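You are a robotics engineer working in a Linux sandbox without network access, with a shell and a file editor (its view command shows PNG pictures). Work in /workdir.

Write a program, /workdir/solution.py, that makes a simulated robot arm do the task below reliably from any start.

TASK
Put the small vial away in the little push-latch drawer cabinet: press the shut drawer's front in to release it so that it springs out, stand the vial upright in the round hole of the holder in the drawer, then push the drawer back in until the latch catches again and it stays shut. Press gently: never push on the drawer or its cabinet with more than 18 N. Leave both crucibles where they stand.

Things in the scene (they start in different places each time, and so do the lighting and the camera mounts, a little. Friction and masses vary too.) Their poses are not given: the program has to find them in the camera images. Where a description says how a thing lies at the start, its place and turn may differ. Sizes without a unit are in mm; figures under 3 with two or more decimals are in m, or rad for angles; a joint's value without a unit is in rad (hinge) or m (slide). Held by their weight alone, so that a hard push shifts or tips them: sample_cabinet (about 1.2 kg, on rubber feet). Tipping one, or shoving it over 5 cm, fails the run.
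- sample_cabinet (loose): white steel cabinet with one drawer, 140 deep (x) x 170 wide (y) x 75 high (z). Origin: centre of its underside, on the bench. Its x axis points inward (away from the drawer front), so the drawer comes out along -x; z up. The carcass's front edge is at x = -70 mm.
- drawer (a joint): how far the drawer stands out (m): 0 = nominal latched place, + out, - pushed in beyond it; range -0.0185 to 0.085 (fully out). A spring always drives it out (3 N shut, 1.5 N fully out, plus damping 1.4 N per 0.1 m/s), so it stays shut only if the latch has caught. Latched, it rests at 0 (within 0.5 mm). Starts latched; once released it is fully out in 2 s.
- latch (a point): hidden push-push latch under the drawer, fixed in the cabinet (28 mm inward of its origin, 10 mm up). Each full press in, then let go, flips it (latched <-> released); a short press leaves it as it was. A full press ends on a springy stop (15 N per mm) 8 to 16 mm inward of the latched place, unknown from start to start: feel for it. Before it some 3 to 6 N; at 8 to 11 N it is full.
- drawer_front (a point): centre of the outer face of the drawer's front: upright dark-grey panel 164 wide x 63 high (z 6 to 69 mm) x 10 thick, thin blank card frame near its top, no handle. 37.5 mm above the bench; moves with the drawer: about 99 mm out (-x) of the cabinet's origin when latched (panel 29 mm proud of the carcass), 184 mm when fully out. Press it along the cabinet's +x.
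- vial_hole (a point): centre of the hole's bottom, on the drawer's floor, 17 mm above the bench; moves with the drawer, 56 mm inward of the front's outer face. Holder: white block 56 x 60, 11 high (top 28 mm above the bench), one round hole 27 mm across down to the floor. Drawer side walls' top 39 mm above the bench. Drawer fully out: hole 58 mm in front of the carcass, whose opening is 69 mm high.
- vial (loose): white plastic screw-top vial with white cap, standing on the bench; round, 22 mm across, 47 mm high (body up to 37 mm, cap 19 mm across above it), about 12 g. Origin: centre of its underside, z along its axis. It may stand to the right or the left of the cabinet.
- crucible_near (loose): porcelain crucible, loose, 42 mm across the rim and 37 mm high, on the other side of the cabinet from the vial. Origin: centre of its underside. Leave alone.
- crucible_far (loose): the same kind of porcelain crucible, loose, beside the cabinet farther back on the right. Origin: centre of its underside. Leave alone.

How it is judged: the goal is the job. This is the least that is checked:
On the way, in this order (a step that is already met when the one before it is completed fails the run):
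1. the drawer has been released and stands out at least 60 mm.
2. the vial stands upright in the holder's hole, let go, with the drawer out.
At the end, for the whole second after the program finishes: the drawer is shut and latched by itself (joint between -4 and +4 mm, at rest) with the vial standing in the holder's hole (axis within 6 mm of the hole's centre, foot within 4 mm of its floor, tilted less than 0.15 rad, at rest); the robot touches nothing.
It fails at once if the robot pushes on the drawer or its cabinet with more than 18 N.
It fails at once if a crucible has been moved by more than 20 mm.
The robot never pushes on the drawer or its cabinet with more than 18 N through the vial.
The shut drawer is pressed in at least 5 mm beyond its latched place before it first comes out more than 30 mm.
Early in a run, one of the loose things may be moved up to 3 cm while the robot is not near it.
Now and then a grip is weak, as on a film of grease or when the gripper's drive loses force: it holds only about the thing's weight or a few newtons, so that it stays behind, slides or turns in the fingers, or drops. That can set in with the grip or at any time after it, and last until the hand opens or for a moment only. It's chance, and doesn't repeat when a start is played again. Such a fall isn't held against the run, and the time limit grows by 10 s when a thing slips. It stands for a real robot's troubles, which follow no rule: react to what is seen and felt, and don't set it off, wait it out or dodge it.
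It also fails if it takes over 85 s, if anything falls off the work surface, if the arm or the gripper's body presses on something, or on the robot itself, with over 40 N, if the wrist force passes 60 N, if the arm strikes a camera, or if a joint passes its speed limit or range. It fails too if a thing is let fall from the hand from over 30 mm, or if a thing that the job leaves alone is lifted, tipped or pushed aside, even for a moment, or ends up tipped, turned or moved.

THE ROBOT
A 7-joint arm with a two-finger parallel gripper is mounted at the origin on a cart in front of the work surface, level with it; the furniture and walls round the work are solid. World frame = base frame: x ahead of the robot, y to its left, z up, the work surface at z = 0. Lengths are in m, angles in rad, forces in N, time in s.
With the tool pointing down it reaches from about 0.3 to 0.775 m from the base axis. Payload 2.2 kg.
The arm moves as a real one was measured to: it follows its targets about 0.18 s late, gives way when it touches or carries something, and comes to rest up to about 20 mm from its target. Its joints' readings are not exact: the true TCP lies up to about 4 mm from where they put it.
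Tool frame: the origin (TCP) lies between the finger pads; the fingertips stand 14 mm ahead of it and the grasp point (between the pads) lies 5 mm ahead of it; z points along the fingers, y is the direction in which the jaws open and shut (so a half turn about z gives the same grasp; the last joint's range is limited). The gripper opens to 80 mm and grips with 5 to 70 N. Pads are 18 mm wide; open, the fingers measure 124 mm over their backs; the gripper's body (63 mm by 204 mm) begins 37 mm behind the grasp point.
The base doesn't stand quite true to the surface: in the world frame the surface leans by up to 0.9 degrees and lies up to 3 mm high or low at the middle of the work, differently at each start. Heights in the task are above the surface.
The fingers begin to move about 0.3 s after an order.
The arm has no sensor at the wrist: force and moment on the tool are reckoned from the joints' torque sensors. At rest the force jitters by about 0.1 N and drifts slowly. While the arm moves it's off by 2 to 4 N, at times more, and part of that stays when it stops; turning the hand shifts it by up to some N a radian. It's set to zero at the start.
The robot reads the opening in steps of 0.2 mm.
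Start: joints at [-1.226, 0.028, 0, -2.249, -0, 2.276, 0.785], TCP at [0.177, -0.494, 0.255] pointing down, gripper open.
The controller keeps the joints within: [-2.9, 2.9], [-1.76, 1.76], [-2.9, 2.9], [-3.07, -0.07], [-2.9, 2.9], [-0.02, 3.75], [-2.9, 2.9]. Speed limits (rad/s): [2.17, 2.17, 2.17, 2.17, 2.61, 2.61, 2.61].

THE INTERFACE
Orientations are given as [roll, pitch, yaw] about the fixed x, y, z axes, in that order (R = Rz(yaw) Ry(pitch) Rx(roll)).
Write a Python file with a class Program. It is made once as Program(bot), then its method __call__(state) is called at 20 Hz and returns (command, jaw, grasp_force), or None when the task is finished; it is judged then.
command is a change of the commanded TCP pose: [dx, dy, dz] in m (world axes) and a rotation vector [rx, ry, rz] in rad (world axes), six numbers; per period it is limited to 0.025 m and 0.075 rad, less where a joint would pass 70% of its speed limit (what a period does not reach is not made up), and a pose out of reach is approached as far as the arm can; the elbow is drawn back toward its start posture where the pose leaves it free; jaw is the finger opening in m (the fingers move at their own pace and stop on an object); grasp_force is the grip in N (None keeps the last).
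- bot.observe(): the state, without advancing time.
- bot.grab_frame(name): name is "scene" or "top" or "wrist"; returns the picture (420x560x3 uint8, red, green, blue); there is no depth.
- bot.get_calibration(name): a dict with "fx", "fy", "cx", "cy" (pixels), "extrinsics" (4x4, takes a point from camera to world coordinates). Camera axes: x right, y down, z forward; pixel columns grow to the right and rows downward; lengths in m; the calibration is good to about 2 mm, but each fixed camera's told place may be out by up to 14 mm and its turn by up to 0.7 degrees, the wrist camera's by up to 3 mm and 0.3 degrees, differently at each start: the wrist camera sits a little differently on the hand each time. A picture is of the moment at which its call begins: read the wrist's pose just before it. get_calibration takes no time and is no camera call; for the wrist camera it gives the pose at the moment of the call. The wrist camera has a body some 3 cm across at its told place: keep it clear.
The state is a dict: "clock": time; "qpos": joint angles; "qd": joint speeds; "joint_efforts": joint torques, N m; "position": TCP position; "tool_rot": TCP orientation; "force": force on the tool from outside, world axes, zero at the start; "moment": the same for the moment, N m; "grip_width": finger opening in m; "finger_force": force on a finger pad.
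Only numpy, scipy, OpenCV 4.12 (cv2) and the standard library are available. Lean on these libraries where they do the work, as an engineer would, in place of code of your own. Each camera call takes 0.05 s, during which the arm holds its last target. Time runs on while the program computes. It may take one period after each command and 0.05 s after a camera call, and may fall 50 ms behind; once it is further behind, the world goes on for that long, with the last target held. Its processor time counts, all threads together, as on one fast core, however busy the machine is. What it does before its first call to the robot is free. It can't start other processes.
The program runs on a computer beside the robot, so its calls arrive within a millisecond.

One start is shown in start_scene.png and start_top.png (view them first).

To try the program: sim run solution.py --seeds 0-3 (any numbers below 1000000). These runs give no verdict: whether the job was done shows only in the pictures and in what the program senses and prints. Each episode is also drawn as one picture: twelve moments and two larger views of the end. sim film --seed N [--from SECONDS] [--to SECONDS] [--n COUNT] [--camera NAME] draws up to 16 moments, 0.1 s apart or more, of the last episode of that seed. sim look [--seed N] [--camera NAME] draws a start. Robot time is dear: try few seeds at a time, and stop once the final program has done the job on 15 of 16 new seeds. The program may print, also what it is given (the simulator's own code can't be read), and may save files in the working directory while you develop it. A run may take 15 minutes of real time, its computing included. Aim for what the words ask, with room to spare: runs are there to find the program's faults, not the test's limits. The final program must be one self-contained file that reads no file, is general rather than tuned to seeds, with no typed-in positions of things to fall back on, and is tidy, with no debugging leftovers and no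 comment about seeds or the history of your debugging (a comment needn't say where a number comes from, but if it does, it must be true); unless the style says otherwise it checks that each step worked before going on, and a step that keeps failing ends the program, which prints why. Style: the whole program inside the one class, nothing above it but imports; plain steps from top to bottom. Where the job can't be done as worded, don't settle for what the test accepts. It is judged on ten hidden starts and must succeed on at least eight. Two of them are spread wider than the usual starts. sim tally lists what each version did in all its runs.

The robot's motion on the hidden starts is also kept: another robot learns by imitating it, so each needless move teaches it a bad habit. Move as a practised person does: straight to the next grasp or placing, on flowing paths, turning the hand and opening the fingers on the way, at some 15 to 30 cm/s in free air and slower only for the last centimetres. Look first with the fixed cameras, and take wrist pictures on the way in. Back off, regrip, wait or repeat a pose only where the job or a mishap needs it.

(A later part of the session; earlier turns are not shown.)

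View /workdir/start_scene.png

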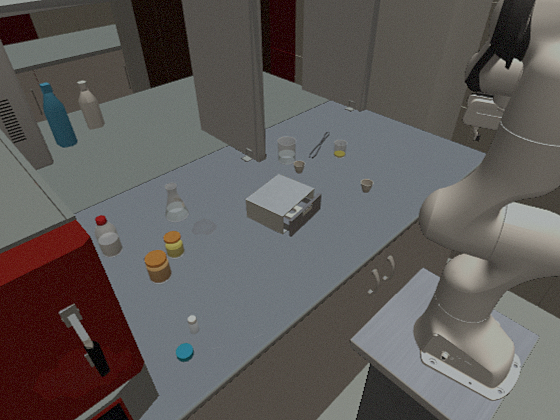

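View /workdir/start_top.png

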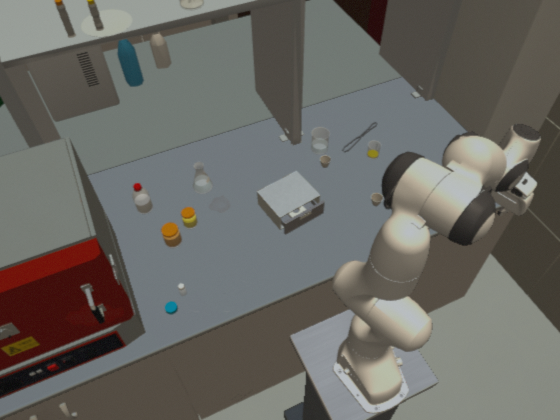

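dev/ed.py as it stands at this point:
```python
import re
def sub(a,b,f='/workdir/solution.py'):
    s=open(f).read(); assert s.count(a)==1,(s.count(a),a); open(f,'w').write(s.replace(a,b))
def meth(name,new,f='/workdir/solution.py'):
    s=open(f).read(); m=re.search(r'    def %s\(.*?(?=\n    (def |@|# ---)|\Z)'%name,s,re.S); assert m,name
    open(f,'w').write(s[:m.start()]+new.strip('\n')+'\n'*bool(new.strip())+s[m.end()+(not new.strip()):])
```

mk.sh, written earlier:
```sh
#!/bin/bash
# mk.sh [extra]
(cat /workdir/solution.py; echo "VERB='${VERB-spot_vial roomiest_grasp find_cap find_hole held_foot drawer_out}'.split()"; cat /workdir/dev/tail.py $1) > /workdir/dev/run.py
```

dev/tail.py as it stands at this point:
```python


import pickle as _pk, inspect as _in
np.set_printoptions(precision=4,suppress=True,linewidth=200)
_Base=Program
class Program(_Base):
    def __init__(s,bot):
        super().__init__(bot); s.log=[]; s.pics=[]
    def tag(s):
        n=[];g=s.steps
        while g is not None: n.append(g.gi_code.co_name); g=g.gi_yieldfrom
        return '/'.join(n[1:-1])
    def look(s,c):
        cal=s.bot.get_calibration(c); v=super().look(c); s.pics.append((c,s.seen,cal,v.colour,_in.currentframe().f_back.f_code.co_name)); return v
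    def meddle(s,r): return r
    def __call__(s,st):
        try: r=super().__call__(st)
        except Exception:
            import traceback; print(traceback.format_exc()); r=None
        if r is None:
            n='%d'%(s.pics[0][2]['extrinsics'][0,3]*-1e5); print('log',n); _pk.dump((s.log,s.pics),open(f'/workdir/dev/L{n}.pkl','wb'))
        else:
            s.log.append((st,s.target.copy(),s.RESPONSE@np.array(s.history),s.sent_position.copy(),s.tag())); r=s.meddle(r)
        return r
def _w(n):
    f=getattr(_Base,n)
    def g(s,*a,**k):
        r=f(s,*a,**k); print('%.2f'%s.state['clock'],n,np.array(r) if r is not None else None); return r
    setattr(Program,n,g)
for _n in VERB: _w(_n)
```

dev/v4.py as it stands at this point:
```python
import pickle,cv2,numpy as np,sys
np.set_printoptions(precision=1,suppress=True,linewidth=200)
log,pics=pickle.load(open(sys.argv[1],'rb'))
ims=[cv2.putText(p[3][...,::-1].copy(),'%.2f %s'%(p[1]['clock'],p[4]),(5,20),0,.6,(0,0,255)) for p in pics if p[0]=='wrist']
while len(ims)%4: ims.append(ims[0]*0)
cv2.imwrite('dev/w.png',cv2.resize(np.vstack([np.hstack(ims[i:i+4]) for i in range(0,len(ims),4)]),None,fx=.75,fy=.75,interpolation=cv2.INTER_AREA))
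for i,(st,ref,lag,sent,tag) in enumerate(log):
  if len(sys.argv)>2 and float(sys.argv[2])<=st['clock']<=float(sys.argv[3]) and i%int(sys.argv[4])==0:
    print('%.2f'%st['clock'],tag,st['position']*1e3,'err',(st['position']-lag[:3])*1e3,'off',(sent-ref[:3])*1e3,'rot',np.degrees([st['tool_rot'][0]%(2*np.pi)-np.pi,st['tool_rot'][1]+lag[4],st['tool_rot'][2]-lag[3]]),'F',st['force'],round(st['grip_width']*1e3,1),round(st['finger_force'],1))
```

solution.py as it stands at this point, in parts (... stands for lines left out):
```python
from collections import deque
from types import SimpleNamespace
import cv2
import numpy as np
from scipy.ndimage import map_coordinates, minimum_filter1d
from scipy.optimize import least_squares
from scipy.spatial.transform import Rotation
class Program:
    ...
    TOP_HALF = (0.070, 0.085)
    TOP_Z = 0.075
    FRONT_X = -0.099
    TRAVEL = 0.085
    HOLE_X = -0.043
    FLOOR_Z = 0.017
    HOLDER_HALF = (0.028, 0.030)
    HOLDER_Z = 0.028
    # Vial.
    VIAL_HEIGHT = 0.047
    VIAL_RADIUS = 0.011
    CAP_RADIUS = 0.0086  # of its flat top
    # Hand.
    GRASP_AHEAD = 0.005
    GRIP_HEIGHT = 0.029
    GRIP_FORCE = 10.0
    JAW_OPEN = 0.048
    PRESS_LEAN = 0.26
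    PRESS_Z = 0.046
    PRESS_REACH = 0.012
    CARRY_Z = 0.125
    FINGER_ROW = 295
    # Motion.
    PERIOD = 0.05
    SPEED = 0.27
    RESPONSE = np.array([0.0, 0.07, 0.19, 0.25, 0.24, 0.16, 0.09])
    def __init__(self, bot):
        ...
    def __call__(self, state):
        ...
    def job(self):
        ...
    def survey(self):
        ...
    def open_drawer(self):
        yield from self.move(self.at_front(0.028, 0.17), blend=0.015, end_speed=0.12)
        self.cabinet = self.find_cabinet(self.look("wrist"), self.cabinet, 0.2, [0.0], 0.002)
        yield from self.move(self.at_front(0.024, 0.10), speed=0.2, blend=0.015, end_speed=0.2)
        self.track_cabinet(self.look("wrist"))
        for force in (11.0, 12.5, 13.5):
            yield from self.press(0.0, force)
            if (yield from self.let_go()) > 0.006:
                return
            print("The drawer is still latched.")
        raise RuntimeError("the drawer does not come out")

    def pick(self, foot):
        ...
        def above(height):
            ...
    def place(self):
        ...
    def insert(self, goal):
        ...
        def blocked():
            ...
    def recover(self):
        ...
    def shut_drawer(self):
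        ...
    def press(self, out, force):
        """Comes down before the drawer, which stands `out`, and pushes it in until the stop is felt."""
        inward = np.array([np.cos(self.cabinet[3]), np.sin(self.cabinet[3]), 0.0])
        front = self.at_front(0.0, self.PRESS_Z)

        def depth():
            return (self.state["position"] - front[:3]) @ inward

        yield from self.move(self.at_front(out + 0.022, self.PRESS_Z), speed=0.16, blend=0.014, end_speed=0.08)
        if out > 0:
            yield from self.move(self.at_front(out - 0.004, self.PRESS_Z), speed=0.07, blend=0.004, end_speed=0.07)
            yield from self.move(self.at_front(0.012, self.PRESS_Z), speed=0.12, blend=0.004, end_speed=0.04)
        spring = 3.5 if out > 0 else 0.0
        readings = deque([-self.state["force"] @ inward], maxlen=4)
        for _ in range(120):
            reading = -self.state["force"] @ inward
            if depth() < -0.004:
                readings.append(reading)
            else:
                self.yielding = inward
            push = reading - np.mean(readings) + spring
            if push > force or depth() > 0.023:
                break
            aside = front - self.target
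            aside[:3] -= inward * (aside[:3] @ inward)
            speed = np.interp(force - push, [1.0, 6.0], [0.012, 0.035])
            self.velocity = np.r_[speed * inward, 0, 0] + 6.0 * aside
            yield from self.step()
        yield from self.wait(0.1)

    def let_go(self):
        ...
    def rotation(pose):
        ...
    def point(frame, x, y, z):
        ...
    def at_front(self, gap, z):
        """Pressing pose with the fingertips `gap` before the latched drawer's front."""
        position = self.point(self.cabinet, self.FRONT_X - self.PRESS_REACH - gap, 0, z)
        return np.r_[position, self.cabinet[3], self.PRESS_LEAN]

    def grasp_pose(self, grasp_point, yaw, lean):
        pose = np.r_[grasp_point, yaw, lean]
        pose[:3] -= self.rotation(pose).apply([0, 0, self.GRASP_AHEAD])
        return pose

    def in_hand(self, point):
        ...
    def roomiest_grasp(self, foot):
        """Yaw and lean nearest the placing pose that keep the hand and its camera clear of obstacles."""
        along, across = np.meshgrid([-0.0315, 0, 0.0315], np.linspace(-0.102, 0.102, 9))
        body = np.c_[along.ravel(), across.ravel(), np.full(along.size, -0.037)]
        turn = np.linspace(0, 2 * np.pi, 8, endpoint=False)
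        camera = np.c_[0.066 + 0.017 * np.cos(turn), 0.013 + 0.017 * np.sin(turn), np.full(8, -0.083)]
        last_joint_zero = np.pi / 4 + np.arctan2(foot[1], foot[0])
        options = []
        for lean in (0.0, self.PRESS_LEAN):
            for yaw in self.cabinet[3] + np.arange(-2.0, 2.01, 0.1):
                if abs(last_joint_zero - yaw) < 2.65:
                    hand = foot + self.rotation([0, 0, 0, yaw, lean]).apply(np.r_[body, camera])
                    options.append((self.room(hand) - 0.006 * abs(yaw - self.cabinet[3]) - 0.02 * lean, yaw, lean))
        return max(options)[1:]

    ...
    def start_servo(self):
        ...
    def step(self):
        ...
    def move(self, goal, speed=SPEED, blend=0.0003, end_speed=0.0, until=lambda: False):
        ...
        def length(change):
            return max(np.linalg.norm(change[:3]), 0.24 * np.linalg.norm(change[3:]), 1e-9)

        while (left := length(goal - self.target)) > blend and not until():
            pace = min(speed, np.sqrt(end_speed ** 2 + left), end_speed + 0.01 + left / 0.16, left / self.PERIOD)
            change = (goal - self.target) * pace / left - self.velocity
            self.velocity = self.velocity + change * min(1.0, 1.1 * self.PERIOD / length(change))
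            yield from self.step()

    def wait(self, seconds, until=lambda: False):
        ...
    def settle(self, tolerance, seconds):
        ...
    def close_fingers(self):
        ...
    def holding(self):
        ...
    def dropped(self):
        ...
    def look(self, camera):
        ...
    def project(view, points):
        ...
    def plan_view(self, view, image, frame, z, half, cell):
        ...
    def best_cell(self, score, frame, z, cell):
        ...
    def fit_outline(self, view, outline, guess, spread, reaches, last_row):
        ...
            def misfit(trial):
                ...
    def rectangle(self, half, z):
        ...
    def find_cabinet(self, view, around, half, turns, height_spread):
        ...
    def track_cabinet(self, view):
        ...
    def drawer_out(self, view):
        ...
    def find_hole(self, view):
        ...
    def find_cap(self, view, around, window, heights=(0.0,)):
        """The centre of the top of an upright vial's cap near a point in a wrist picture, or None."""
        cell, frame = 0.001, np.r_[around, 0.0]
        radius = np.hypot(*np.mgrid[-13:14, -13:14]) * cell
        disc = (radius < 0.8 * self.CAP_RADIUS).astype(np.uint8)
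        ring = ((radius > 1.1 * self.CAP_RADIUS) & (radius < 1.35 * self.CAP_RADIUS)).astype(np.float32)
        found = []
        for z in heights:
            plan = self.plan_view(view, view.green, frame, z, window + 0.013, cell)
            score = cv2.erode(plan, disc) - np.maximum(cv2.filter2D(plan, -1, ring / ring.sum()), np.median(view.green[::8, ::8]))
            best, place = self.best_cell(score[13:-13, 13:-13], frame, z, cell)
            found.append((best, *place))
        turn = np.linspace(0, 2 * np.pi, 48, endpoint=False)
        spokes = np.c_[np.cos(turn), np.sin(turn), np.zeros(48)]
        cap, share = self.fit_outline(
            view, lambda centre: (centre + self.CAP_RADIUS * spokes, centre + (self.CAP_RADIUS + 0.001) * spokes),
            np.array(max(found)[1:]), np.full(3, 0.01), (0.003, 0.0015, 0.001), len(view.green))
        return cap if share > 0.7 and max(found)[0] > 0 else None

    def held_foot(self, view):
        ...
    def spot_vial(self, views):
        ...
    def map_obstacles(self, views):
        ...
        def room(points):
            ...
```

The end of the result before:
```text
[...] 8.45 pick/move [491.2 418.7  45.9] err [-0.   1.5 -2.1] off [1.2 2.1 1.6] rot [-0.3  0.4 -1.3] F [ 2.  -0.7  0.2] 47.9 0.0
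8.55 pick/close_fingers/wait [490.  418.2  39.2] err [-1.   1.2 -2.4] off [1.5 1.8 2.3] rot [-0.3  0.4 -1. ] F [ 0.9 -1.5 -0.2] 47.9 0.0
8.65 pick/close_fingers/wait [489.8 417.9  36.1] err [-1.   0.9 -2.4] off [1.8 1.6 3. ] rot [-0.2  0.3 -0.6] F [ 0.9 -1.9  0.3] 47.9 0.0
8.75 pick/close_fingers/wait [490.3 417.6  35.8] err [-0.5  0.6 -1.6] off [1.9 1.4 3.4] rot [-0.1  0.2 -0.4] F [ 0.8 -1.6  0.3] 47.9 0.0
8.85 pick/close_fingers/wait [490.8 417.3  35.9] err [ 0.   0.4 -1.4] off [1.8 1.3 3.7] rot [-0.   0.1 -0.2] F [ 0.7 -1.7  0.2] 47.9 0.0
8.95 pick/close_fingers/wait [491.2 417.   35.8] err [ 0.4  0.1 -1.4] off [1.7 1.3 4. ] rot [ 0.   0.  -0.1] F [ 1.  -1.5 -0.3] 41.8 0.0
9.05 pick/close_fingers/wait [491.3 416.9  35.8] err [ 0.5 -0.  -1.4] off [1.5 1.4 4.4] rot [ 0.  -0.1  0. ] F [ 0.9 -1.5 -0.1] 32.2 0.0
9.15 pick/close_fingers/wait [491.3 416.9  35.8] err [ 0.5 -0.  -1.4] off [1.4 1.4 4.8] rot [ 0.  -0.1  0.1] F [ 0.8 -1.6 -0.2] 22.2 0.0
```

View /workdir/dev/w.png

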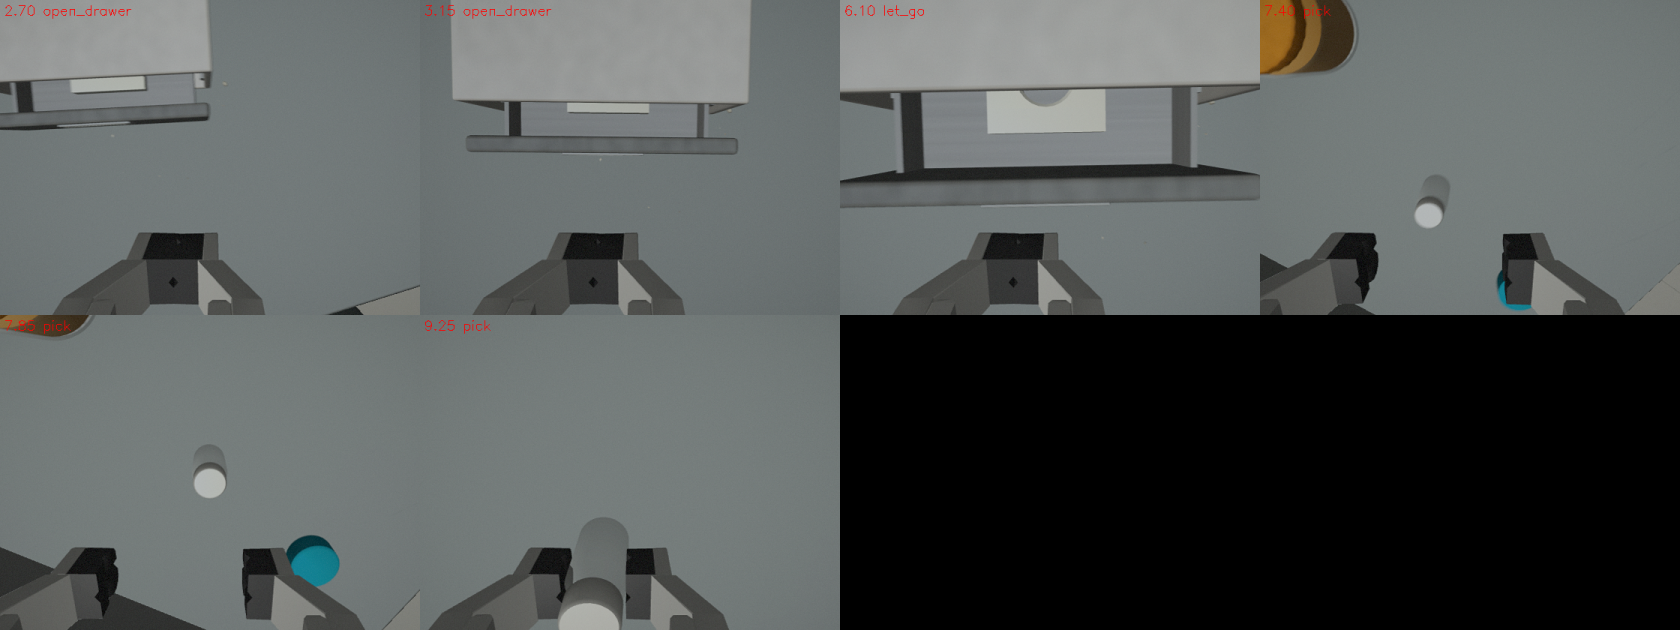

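```bash
cd /workdir; cat > dev/ik.py <<'E'
import numpy as np,pickle
from scipy.optimize import least_squares
from scipy.spatial.transform import Rotation as R
np.set_printoptions(precision=2,suppress=True,linewidth=200)
def fk(q):
    a=[0,0,0,.0825,-.0825,0,.088];dd=[.333,0,.316,0,.384,0,.206];al=np.array([0,-1,1,1,-1,1,1])*np.pi/2
    T=np.eye(4);q=np.array(q,float);q[6]-=np.pi/4
    for i in range(7):
        ca,sa,c,s=np.cos(al[i]),np.sin(al[i]),np.cos(q[i]),np.sin(q[i])
        T=T@np.array([[c,-s,0,a[i]],[s*ca,c*ca,-sa,-sa*dd[i]],[s*sa,c*sa,ca,ca*dd[i]],[0,0,0,1]])
    return T
q0=np.array([-1.226,.028,0,-2.249,0,2.276,.785])
def ik(p,yaw,lean):
    Rr=R.from_euler('xyz',[np.pi,-lean,yaw]);az=np.arctan2(p[1],p[0])
    def f(q):
        T=fk(q);return np.r_[T[:3,3]-p,(R.from_matrix(T[:3,:3])*Rr.inv()).as_rotvec(),1e-3*(q-q0)]
    return least_squares(f,[az,.3,0,-2.3,0,2.6,.785+az-yaw]).x
if __name__=='__main__':
    log,_=pickle.load(open('dev/L13407.pkl','rb'))
    for l in log[50::20]: print(l[0]['position'],l[0]['qpos'],ik(l[0]['position'],l[1][3],l[1][4]))
    for x in (.28,.31,.34,.37,.40,.44):
        print(x,*[(lean,ik(np.array([x,.05,z]),.2,lean)[[1,2,3,5]]) for lean,z in ((-.15,.046),(0,.046),(0,.11),(.13,.046),(.26,.046))])
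E
python3 dev/ik.py
```

```text
[0.43 0.05 0.18] [-0.56 -0.17  0.71 -2.76 -0.08  2.83  1.37] [-0.57 -0.18  0.73 -2.77  0.03  2.87  1.21]
[0.48 0.13 0.05] [-0.05  0.43  0.2  -2.4  -1.08  2.95  2.24] [ 0.67  0.44 -0.36 -2.51 -0.06  3.13  1.48]
[0.51 0.12 0.04] [ 0.07  0.48  0.07 -2.34 -0.97  2.98  2.14] [ 0.57  0.49 -0.3  -2.42 -0.12  3.11  1.49]
[0.51 0.12 0.04] [ 0.25  0.48 -0.1  -2.35 -0.85  3.06  2.05] [ 0.56  0.5  -0.3  -2.42 -0.11  3.11  1.48]
[0.46 0.21 0.16] [ 0.36  0.12  0.07 -2.47 -0.37  2.68  2.01] [-0.18  0.16  0.6  -2.42 -0.4   2.59  2.2 ]
[0.5  0.43 0.12] [ 0.62  0.6   0.1  -1.77 -0.07  2.36  2.64] [ 0.47  0.61  0.27 -1.78 -0.22  2.36  2.71]
[0.49 0.42 0.04] [ 0.64  0.73  0.06 -1.81 -0.07  2.54  2.61] [ 0.58  0.74  0.12 -1.81 -0.15  2.54  2.66]
0.28 (-0.15, array([ 0.13,  0.56, -2.95,  2.89])) (0, array([ 0.13,  0.07, -3.  ,  3.13])) (0, array([-0.25,  0.45, -3.07,  2.83])) (0.13, array([ 0.19,  0.38, -3.08,  3.4 ])) (0.26, array([ 0.3 ,  0.45, -3.12,  3.67]))
0.31 (-0.15, array([ 0.18,  0.53, -2.86,  2.84])) (0, array([ 0.17,  0.22, -2.92,  3.08])) (0, array([-0.17,  0.55, -2.99,  2.83])) (0.13, array([ 0.2 ,  0.24, -3.  ,  3.33])) (0.26, array([ 0.3 ,  0.41, -3.04,  3.59]))
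0.34 (-0.15, array([ 0.23,  0.51, -2.77,  2.79])) (0, array([ 0.21,  0.29, -2.84,  3.03])) (0, array([-0.1 ,  0.63, -2.9 ,  2.82])) (0.13, array([ 0.22,  0.09, -2.93,  3.28])) (0.26, array([ 0.3 ,  0.35, -2.97,  3.52]))
0.37 (-0.15, array([ 0.28,  0.49, -2.67,  2.74])) (0, array([ 0.26,  0.33, -2.75,  2.97])) (0, array([-0.02,  0.68, -2.81,  2.8 ])) (0.13, array([ 0.25,  0.02, -2.84,  3.22])) (0.26, array([ 0.31,  0.27, -2.89,  3.45]))
0.4 (-0.15, array([ 0.33,  0.47, -2.58,  2.7 ])) (0, array([ 0.3 ,  0.35, -2.66,  2.92])) (0, array([ 0.07,  0.67, -2.72,  2.77])) (0.13, array([ 0.29,  0.04, -2.75,  3.17])) (0.26, array([ 0.33,  0.18, -2.8 ,  3.39]))
0.44 (-0.15, array([ 0.4 ,  0.45, -2.45,  2.63])) (0, array([ 0.37,  0.36, -2.54,  2.86])) (0, array([ 0.17,  0.61, -2.59,  2.72])) (0.13, array([ 0.35,  0.14, -2.62,  3.08])) (0.26, array([ 0.37,  0.09, -2.69,  3.32]))
```

```bash
cd /workdir; cat > dev/e2.py <<'E'
from ed import *
sub("GRIP_HEIGHT = 0.029","GRIP_HEIGHT = 0.031")
sub("PRESS_LEAN = 0.26","PRESS_LEAN = 0.14")
sub("PRESS_Z = 0.046","PRESS_Z = 0.050")
sub("PRESS_REACH = 0.012","PRESS_REACH = 0.011")
sub("for lean in (0.0, self.PRESS_LEAN):","for lean in (0.0, 0.12, 0.24):")
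sub('''        """Pressing pose with the fingertips `gap` before the latched drawer's front."""''','''        """Pressing pose with the fingertips `gap` before the latched drawer's front.

        The hand leans so that only the tips touch, but stands upright farther out, where the arm is tightly folded.
        """''')
sub("self.cabinet[3], self.PRESS_LEAN]","self.cabinet[3], np.interp(gap, [0.02, 0.09], [self.PRESS_LEAN, 0.0])]")
sub("self.at_front(0.028, 0.17)","self.at_front(0.03, 0.17)")
sub("pose[:3] -= self.rotation(pose).apply([0, 0, self.GRASP_AHEAD])","pose[:3] -= self.rotation(pose).apply(self.GRASP_POINT)")
sub("GRASP_AHEAD = 0.005","GRASP_POINT = (0.002, 0.0, 0.005)")
sub("speed = np.interp(force - push, [1.0, 6.0], [0.012, 0.035])","speed = np.interp(push, [1.0, 2.5, 6.5, 8.0], [0.03, 0.013, 0.013, 0.007])")
sub("for _ in range(120):","for _ in range(160):")
sub('''            yield from self.step()
        yield from self.wait(0.1)

    def let_go''','''            yield from self.step()

    def let_go''')
sub('''            score = cv2.erode(plan, disc) - np.maximum(cv2.filter2D(plan, -1, ring / ring.sum()), np.median(view.green[::8, ::8]))
''','''            seen = cv2.erode((plan > 0).astype(np.float32), np.ones((3, 3)))
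            surround = cv2.filter2D(plan * seen, -1, ring) / (cv2.filter2D(seen, -1, ring) + 0.1)
            score = (cv2.erode(plan + 255 * (1 - seen), disc) - surround) * (cv2.blur(seen, (15, 15)) > 0.4)
''')
E
cd dev; python3 e2.py; cd ..
python3 - <<'E'
s=open('dev/tail.py').read()
s=s.replace("s.pics.append((c,s.seen,cal,v.colour,_in.currentframe().f_back.f_code.co_name)); return v","s.put(1,(c,s.seen,cal,v.colour,_in.currentframe().f_back.f_code.co_name)); return v")
s=s.replace("s.log=[]; s.pics=[]","n='%d'%(bot.get_calibration('scene')['extrinsics'][0,3]*-1e5); print('log',n); s.f=open(f'/workdir/dev/L{n}.pkl','wb')\n    def put(s,k,x): _pk.dump((k,x),s.f); s.f.flush()")
a=s.index("        if r is None:\n");b=s.index("        return r\ndef")
s=s[:a]+"        if r is not None:\n            s.put(0,(st,s.target.copy(),s.RESPONSE@np.array(s.history),s.sent_position.copy(),s.tag())); r=s.meddle(r)\n"+s[b:]
open('dev/tail.py','w').write(s)
open('dev/ld.py','w').write('''import pickle
def load(n):
    o=[[],[]]; f=open(f'/workdir/dev/L{n}.pkl','rb')
    try:
        while 1: k,x=pickle.load(f); o[k].append(x)
    except EOFError: return o
''')
s=open('dev/v4.py').read().replace("log,pics=pickle.load(open(sys.argv[1],'rb'))","from ld import load\nlog,pics=load(sys.argv[1])").replace("round(st['finger_force'],1))","round(st['finger_force'],1),*([st['qpos']] if len(sys.argv)>5 else []))")
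open('dev/v4.py','w').write(s)
E
rm dev/L*.pkl; dev/mk.sh; sim run dev/run.py --seeds 1-2
```

```text
seed 1: ran (3.85 s)
  peaks (forces smoothed over 0.04 s; joint_speed as a share of its limit): {'wrist_N': 1.75, 'joint_speed': 0.33}
  printed:
    log 9535
    0.00 spot_vial [0.4337 0.46   0.    ]
    Stopped: the cabinet cannot be found
seed 2: ran (14.65 s)
  peaks (forces smoothed over 0.04 s; joint_speed as a share of its limit): {'wrist_N': 15.95, 'joint_speed': 0.48}
  printed:
    log 13407
    0.00 spot_vial [0.495 0.425 0.   ]
    7.15 drawer_out 0.014000000000000012
    7.15 roomiest_grasp [-1.0729  0.    ]
    8.45 find_cap [0.4926 0.4161 0.0528]
    8.90 find_cap [0.4908 0.4168 0.0503]
    10.30 find_cap [0.4899 0.4195 0.0501]
    11.90 find_hole [0.4829 0.1255 0.019 ]
    11.90 find_cap [0.4794 0.1657 0.1378]
    11.90 held_foot [-0.0011  0.      0.0345]
    12.25 find_hole [0.4834 0.1261 0.0175]
    12.25 find_cap [0.4756 0.128  0.1356]
    12.25 held_foot [-0.0008  0.      0.0346]
    Stopped: no recovery
seed 1 drawn, picture: /workdir/pics/film_14_1.png
seed 2 drawn, picture: /workdir/pics/film_14_2.png
2 run
```

```bash
cd /workdir; python3 dev/v4.py 9535; cp dev/w.png dev/r.png;  python3 dev/v4.py 13407 4 7 2;python3 dev/v4.py 13407 10.2 15 1
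```

View /workdir/dev/w.png

View /workdir/dev/r.png

```text
4.00 open_drawer/press [491.4 127.7  46.5] err [ 2.   1.3 -3.7] off [9.2 2.7 0.8] rot [-0.1  0.2 -0. ] F [-0.7  1.2  1.5] 0.5 0.0
4.10 open_drawer/press [495.  126.4  48. ] err [ 2.8  0.7 -1.7] off [8.3 2.6 1. ] rot [-0.2 -0.2 -0.1] F [0.3 0.7 1.3] 0.5 0.0
4.20 open_drawer/press [497.7 125.1  49. ] err [ 2.6  0.2 -0.4] off [7.6 2.6 1. ] rot [-0.2 -0.5 -0.4] F [-1.   0.9  2. ] 0.5 0.0
4.30 open_drawer/press [499.6 124.3  49.8] err [1.6 0.2 0.6] off [7.6 2.5 0.8] rot [-0.1 -0.5 -0.9] F [-0.1  0.9  1.8] 0.5 0.0
4.40 open_drawer/press [501.4 123.8  50.6] err [0.5 0.5 1.4] off [7.6 2.3 0.3] rot [ 0.1 -0.5 -1. ] F [-0.2  1.7  1. ] 0.5 1.1
4.50 open_drawer/press [501.7 123.7  50.3] err [-2.1  1.2  1.2] off [7.5 2.2 0. ] rot [ 0.2 -0.3 -0.8] F [-1.9  1.9  3.9] 0.5 1.5
4.60 open_drawer/press [502.3 123.4  50.4] err [-4.3  1.8  1.2] off [ 7.5  2.  -0.3] rot [ 0.3 -0.2 -0.5] F [-2.5  2.3  4.3] 0.5 1.8
4.70 open_drawer/press [503.4 123.1  50.4] err [-5.6  2.1  1.2] off [ 7.4  1.9 -0.6] rot [ 0.3 -0.1 -0.3] F [-2.4  1.9  4.5] 0.5 1.8
4.80 open_drawer/press [504.8 122.7  50.4] err [-5.9  2.2  1.2] off [ 7.4  1.7 -1. ] rot [ 0.3 -0.1 -0.2] F [-2.   2.1  4.4] 0.5 1.8
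4.90 open_drawer/press [506.2 122.3  50.3] err [-5.8  2.2  1.2] off [ 7.4  1.6 -1.3] rot [ 0.3 -0.1 -0.1] F [-2.   1.9  4.8] 0.5 1.9
5.00 open_drawer/press [507.7 122.   50.3] err [-5.7  2.2  1.2] off [ 7.3  1.4 -1.6] rot [ 0.3 -0.2 -0.1] F [-2.3  2.3  4.5] 0.5 1.9
5.10 open_drawer/press [509.4 121.6  50.3] err [-5.6  2.3  1.2] off [ 7.3  1.3 -1.9] rot [ 0.3 -0.2 -0. ] F [-2.3  2.   4.4] 0.5 1.9
5.20 open_drawer/press [511.  121.1  50.3] err [-5.5  2.2  1.1] off [ 7.2  1.1 -2.2] rot [ 0.3 -0.2 -0. ] F [-2.8  2.1  5.1] 0.5 2.0
5.30 open_drawer/press [512.1 120.8  50.2] err [-5.8  2.3  1.1] off [ 7.2  0.9 -2.5] rot [ 0.2 -0.2  0. ] F [-3.7  2.3  5.6] 0.5 2.3
5.40 open_drawer/press [513.1 120.6  50.2] err [-6.1  2.5  1.1] off [ 7.1  0.7 -2.8] rot [ 0.2 -0.2  0. ] F [-4.2  2.3  6. ] 0.5 2.3
5.50 open_drawer/press [514.2 120.3  50.2] err [-6.3  2.5  1.1] off [ 7.1  0.5 -3.1] rot [ 0.1 -0.1  0. ] F [-4.6  2.4  6.2] 0.5 2.4
5.60 open_drawer/press [515.3 120.   50.2] err [-6.5  2.6  1.1] off [ 7.   0.3 -3.4] rot [ 0.1 -0.1  0. ] F [-6.   3.   7.2] 0.5 3.2
5.70 open_drawer/press [515.4 120.   50.2] err [-7.6  2.9  1. ] off [ 6.9  0.1 -3.6] rot [-0.   0.   0.1] F [-7.1  2.6  8.9] 0.5 3.6
5.80 open_drawer/press [515.6 119.9  50.2] err [-8.7  3.2  1. ] off [ 6.9 -0.1 -3.9] rot [-0.1  0.1  0.1] F [-8.2  2.6  9.9] 0.5 4.1
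5.90 open_drawer/press [515.7 119.9  50.1] err [-9.6  3.5  1. ] off [ 6.8 -0.3 -4.2] rot [-0.1  0.2  0.1] F [-9.1  2.8 11. ] 0.5 4.4
6.00 open_drawer/press [515.8 119.9  50.1] err [-10.4   3.7   1. ] off [ 6.8 -0.5 -4.4] rot [-0.1  0.2  0.1] F [-9.6  2.9 11.7] 0.5 4.7
6.10 open_drawer/press [515.9 119.9  50.1] err [-11.    3.9   1. ] off [ 6.7 -0.7 -4.7] rot [-0.1  0.2  0.1] F [-10.1   3.1  12.3] 0.5 5.0
6.20 open_drawer/press [516.  119.8  50.1] err [-11.6   4.    0.9] off [ 6.7 -0.9 -4.9] rot [-0.1  0.2  0.1] F [-10.5   3.2  12.9] 0.5 5.3
6.30 open_drawer/press [516.  119.8  50.1] err [-12.2   4.2   0.9] off [ 6.6 -1.1 -5.2] rot [-0.1  0.2  0.1] F [-10.8   3.1  13.1] 0.5 5.5
6.40 open_drawer/let_go/move [516.1 119.8  50. ] err [-12.8   4.4   0.9] off [ 6.6 -1.3 -5.4] rot [-0.2  0.3  0.1] F [-11.3   3.2  13.6] 0.5 5.7
6.50 open_drawer/let_go/move [516.1 119.8  50. ] err [-12.4   4.3   0.8] off [ 6.5 -1.5 -5.6] rot [-0.2  0.3  0.1] F [-10.7   2.7  12.7] 0.5 5.3
6.60 open_drawer/let_go/move [515.5 120.1  49.6] err [-7.7  3.1 -0.3] off [ 6.4 -1.7 -5.5] rot [-0.4  0.2  0.2] F [-4.1  2.3  7. ] 0.5 2.2
6.70 open_drawer/let_go/move [513.1 120.8  48.2] err [ 0.8  0.7 -3. ] off [ 6.2 -1.9 -4.5] rot [-0.6  0.1  0.5] F [0.3 1.  4.6] 0.5 1.0
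6.80 open_drawer/let_go/move [506.8 122.8  45. ] err [ 7.6 -0.9 -8. ] off [ 3.5 -1.5 -1.9] rot [-0.6 -0.   0.9] F [2.4 0.4 2.6] 0.5 0.7
6.90 open_drawer/let_go/move [497.5 126.   43.2] err [ 10.3  -1.1 -14.3] off [ 0.3 -1.1  2.5] rot [-0.5  0.1  1.1] F [ 2.3  1.  -0.2] 0.5 0.0
7.00 open_drawer/let_go/move [490.3 128.8  49.9] err [ 11.4  -0.6 -18.8] off [-2.7 -1.   8.1] rot [-0.2 -0.   0.7] F [ 0.7  0.5 -1.3] 0.5 0.0
10.20 pick/close_fingers/wait [490.2 418.9  37.9] err [ 0.3  0.4 -1.3] off [1.1 1.3 4.7] rot [ 0.  0. -0.] F [-0.9 -1.3  1.2] 22.2 0.0
10.25 pick/close_fingers/wait [490.2 418.9  37.9] err [ 0.3  0.4 -1.3] off [1.1 1.2 4.9] rot [0. 0. 0.] F [-0.9 -1.4  1.4] 21.3 10.0
10.30 place/move [490.2 418.9  37.9] err [ 0.4  0.4 -1.3] off [1.  1.2 5.1] rot [ 0. -0.  0.] F [-0.8 -1.3  1.4] 21.3 10.0
10.40 place/move [490.3 418.9  37.9] err [ 0.4  0.4 -1.5] off [0.9 1.1 5.4] rot [ 0.  -0.1  0.1] F [-1.  -1.4  1.5] 21.3 10.0
10.45 place/move [490.3 419.   37.9] err [ 0.4  0.4 -2. ] off [0.9 1.1 5.7] rot [ 0.1 -0.1  0.1] F [-0.8 -1.3  1.2] 21.3 10.0
10.50 place/move [490.4 419.   38.1] err [ 0.5  0.5 -2.9] off [0.8 1.  6.3] rot [ 0.1 -0.1  0.1] F [-1.1 -1.5  0.2] 21.3 10.0
10.55 place/move [490.7 419.2  39. ] err [ 0.8  0.7 -4.3] off [0.6 0.9 7.1] rot [ 0.2 -0.1  0.1] F [-1.2 -1.9 -0.6] 21.3 10.0
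10.60 place/move [491.6 419.9  41.4] err [ 1.7  1.3 -6. ] off [0.3 0.6 8.1] rot [ 0.4 -0.   0.1] F [-1.3 -2.4 -2. ] 21.3 10.0
10.65 place/move [493.  420.9  45.9] err [ 3.1  2.4 -7.8] off [-0.3  0.1  9.5] rot [0.7 0.  0.1] F [ 0.2 -1.2 -2.5] 21.3 10.0
10.70 place/move [494.4 421.9  52.4] err [ 4.5  3.4 -9.2] off [-1.2 -0.5 10.9] rot [0.9 0.  0.1] F [ 1.3 -0.3 -2.5] 21.3 10.0
10.75 place/move [495.6 422.6  61. ] err [ 5.7  4.3 -9.8] off [-2.2 -1.2 12.4] rot [ 1.  -0.   0.1] F [ 1.3 -1.3 -3. ] 21.3 10.0
10.80 place/move [496.5 422.8  71.3] err [ 6.6  5.2 -8.9] off [-3.2 -2.1 13.4] rot [ 1.  -0.1  0.2] F [ 1.1 -0.6 -1.6] 21.3 10.0
10.85 place/move [496.9 422.   82.4] err [ 7.1  6.4 -6.6] off [-4.2 -3.1 14. ] rot [ 1.  -0.2  0.2] F [-0.  -1.4 -1.9] 21.3 10.0
10.90 place/move [496.9 419.7  93.4] err [ 7.2  7.7 -3.2] off [-5.2 -4.3 13.8] rot [ 1.  -0.4  0.3] F [ 1.4 -0.5 -1.5] 21.3 10.0
10.95 place/move [496.4 415.4 103.5] err [6.9 9.2 0.7] off [-6.1 -5.8 13.1] rot [ 0.9 -0.5  0.4] F [ 1.3  0.2 -2. ] 21.3 10.0
11.00 place/move [495.8 408.5 111.9] err [ 6.4 10.4  4.3] off [-6.8 -7.4 11.9] rot [ 0.9 -0.6  0.4] F [ 0.7  0.3 -0.4] 21.3 10.0
11.05 place/move [495.2 398.7 117.9] err [ 6.1 10.6  7.1] off [-7.6 -8.9 10.4] rot [ 0.7 -0.7  0.3] F [0.7 2.1 0.2] 21.3 10.0
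11.10 place/move [494.5 385.5 121.3] err [5.7 9.1 8.6] off [-8.3 -9.9  9. ] rot [ 0.4 -0.7  0.2] F [1.  2.2 1.2] 21.3 10.0
11.15 place/move [493.8 369.8 122.7] err [5.3 6.2 8.8] off [ -8.9 -10.3   7.8] rot [-0.2 -0.7  0.1] F [0.2 3.4 0.3] 21.3 10.0
11.20 place/move [493.5 352.9 122.6] err [5.3 2.5 7.9] off [ -9.6 -10.    6.9] rot [-0.7 -0.6 -0.1] F [-0.1  1.7  0.5] 21.3 10.0
11.25 place/move [493.5 335.5 121.5] err [ 5.7 -1.3  6.1] off [-10.4  -9.1   6.4] rot [-1.  -0.5 -0.3] F [-0.9  1.3  1.1] 21.3 10.0
11.30 place/move [493.4 318.4 119.8] err [ 5.9 -5.   3.8] off [-11.3  -7.8   6.3] rot [-1.1 -0.3 -0.4] F [1.3 1.2 1.3] 21.3 10.0
11.35 place/move [493.1 301.9 117.9] err [ 5.9 -8.   1.3] off [-12.1  -6.3   6.6] rot [-1.2 -0.1 -0.5] F [ 0.6  0.1 -0.5] 21.3 10.0
11.40 place/move [492.3 286.5 116.2] err [ 5.5 -9.9 -1. ] off [-12.7  -4.6   7.1] rot [-1.1  0.  -0.5] F [-0.3  0.8 -0. ] 21.3 10.0
11.45 place/move [491.1 272.2 114.9] err [  4.6 -10.7  -2.9] off [-13.2  -3.1   7.8] rot [-1.   0.2 -0.5] F [-0.9 -0.1 -0.5] 21.3 10.0
11.50 place/move [489.5 259.  114.3] err [  3.4 -10.5  -4.2] off [-13.5  -1.7   8.6] rot [-0.9  0.3 -0.5] F [ 1.  -0.7 -1. ] 21.3 10.0
11.55 place/move [487.8 246.6 114.4] err [ 1.9 -9.4 -4.7] off [-13.5  -0.7   9.3] rot [-0.8  0.4 -0.4] F [-0.3  0.6 -1.3] 21.3 10.0
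11.60 place/move [486.  234.8 115.1] err [ 0.5 -7.7 -4.6] off [-13.3   0.1   9.9] rot [-0.6  0.5 -0.3] F [ 0.   2.4 -2. ] 21.3 10.0
11.65 place/move [484.3 223.3 116.4] err [-0.8 -5.7 -4. ] off [-13.    0.5  10.3] rot [-0.5  0.5 -0.2] F [ 0.7  1.3 -1.6] 21.3 10.0
11.70 place/move [482.9 211.7 118. ] err [-1.9 -3.8 -2.9] off [-12.6   0.7  10.5] rot [-0.4  0.5 -0.2] F [ 0.6  0.1 -0.7] 21.3 10.0
11.75 place/move [481.8 200.  119.9] err [-2.7 -2.2 -1.6] off [-12.1   0.7  10.5] rot [-0.2  0.5 -0.1] F [1.9 1.8 0.2] 21.3 10.0
11.80 place/move [480.9 188.3 121.9] err [-3.3 -1.1 -0.3] off [-11.5   0.7  10.3] rot [-0.1  0.5 -0. ] F [2.1 2.  1.5] 21.3 10.0
11.85 place/move [480.2 176.7 123.7] err [-3.7 -0.5  0.9] off [-11.    0.6  10. ] rot [ 0.   0.5 -0. ] F [ 1.7  1.7 -0.1] 21.3 10.0
11.90 place/move [479.6 165.7 125.3] err [-4.  -0.5  2. ] off [-10.4   0.7   9.5] rot [ 0.1  0.4 -0. ] F [0.9 1.3 0.5] 21.3 10.0
12.00 place/move [478.7 146.6 127.4] err [-4.4 -1.2  3.5] off [-9.7  1.   8.9] rot [ 0.2  0.3 -0. ] F [1.5 0.3 0.6] 21.3 10.0
12.05 place/move [478.3 139.6 128. ] err [-4.7 -1.3  4.1] off [-8.9  1.2  8.1] rot [ 0.2  0.3 -0.2] F [ 1.9  0.2 -0.2] 21.3 10.0
12.10 place/move [477.8 134.6 128. ] err [-5.1 -1.2  4.8] off [-8.1  1.4  7.4] rot [ 0.3  0.2 -0.2] F [ 1.1  0.8 -0.6] 21.3 10.0
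12.15 place/move [477.5 131.3 127.2] err [-5.4 -1.   5.5] off [-7.3  1.5  6.5] rot [ 0.3  0.1 -0.1] F [ 1.4  1.9 -0.7] 21.3 10.0
12.20 place/move [476.9 129.1 125.6] err [-6.1 -0.8  6.7] off [-6.4  1.6  5.5] rot [ 0.3 -0.   0.1] F [ 1.3  1.2 -0.2] 21.3 10.0
12.25 place/move [476.1 127.9 123.2] err [-7.1 -0.3  8.4] off [-5.3  1.5  4.1] rot [ 0.4 -0.1  0.2] F [1.2 1.3 0.4] 21.3 10.0
12.35 place/move [474.9 127.3 115.7] err [-8.7  1.1 10.7] off [-3.7  1.2  2.1] rot [ 0.5 -0.3  0.5] F [1.7 0.4 0.8] 21.3 10.0
12.40 place/move [474.6 127.2 111.4] err [-9.2  1.5 11. ] off [-2.2  0.9  0.3] rot [ 0.5 -0.2  0.6] F [1.3 0.6 1.3] 21.3 10.0
12.45 place/move [474.3 127.1 106.8] err [-9.7  1.7 10.4] off [-0.7  0.6 -1.1] rot [ 0.5 -0.2  0.7] F [1.2 0.7 1.4] 21.3 10.0
12.50 place/move [474.  126.8 101.8] err [-10.    1.5   9.2] off [ 0.7  0.5 -2.2] rot [ 0.5 -0.2  0.7] F [1.6 0.2 0.7] 21.3 10.0
12.55 place/insert/move [473.7 126.4  95.9] err [-10.4   1.    7.6] off [ 2.1  0.4 -2.9] rot [ 0.5 -0.2  0.7] F [0.9 0.4 1. ] 21.3 10.0
12.60 place/insert/move [473.4 125.8  89.5] err [-10.7   0.3   5.9] off [ 3.5  0.5 -3.3] rot [ 0.5 -0.1  0.6] F [ 0.  -0.1 -0.1] 21.3 10.0
12.65 place/insert/move [473.4 125.2  83. ] err [-10.7  -0.5   3.9] off [ 4.9  0.7 -3.5] rot [ 0.5 -0.1  0.5] F [-0.6 -0.4  0.9] 21.3 10.0
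12.70 place/insert/wait [473.9 124.7  76.8] err [-10.3  -1.1   2. ] off [ 6.2  1.  -3.5] rot [0.4 0.  0.5] F [-0.9 -0.9  1.3] 21.3 10.0
12.75 place/insert/wait [474.8 124.3  71.4] err [-9.4 -1.5 -0. ] off [ 7.4  1.2 -3.2] rot [0.3 0.1 0.4] F [-0.3  0.2  0.5] 21.3 10.0
12.80 place/insert/wait [476.1 124.1  67. ] err [-8.1 -1.8 -2. ] off [ 8.2  1.5 -2.6] rot [0.3 0.2 0.3] F [-0.9  0.1  0.1] 21.3 10.0
12.85 place/insert/wait [477.7 124.   63.7] err [-6.5 -1.9 -3.7] off [ 8.8  1.8 -1.8] rot [0.2 0.3 0.3] F [-1.8 -0.3  1.3] 21.3 10.0
12.90 place/insert/wait [479.9 124.2  62.4] err [-4.3 -1.7 -4.2] off [ 9.1  2.  -1.2] rot [0.2 0.3 0.2] F [-2.8 -0.5  6.8] 21.3 10.0
12.95 place/insert/wait [482.7 124.6  63.1] err [-1.4 -1.3 -3.1] off [ 8.8  2.1 -0.9] rot [0.3 0.1 0.2] F [-0.9 -0.4  0.3] 21.3 10.0
13.00 place/insert/move [484.7 124.9  63.8] err [ 0.6 -1.  -2.3] off [ 8.4  2.2 -0.8] rot [ 0.4 -0.1  0.2] F [-1.3 -0.2 -0.1] 21.3 10.0
13.05 place/insert/move [486.  125.1  64.4] err [ 1.8 -0.7 -1.7] off [ 7.9  2.2 -0.7] rot [ 0.5 -0.2  0.2] F [-0.9  0.1 -0.7] 21.3 10.0
13.10 place/insert/move [486.7 125.3  64.8] err [ 2.5 -0.5 -1.2] off [ 7.4  2.2 -0.6] rot [ 0.5 -0.2  0.2] F [-0.9 -0.3 -0.4] 21.3 10.0
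13.15 place/insert/move [486.8 125.5  64.8] err [ 2.6 -0.4 -0.6] off [ 7.1  2.3 -0.6] rot [ 0.5 -0.3  0.2] F [-1.2 -0.4 -0.3] 21.3 10.0
13.20 place/insert/move [486.5 125.7  64.4] err [ 2.4 -0.2 -0. ] off [ 6.8  2.3 -0.7] rot [ 0.5 -0.2  0.2] F [-1.3 -0.4 -0.2] 21.3 10.0
13.25 place/insert/move [486.  125.8  63.5] err [ 1.9 -0.1  0.6] off [ 6.7  2.3 -0.9] rot [ 0.4 -0.2  0.3] F [-0.8 -0.2  0.6] 21.3 10.0
13.30 place/insert/move [485.3 125.9  62.3] err [1.2 0.  1.2] off [ 6.6  2.2 -1.1] rot [ 0.3 -0.   0.3] F [-1.   0.3  5.1] 21.3 10.0
```

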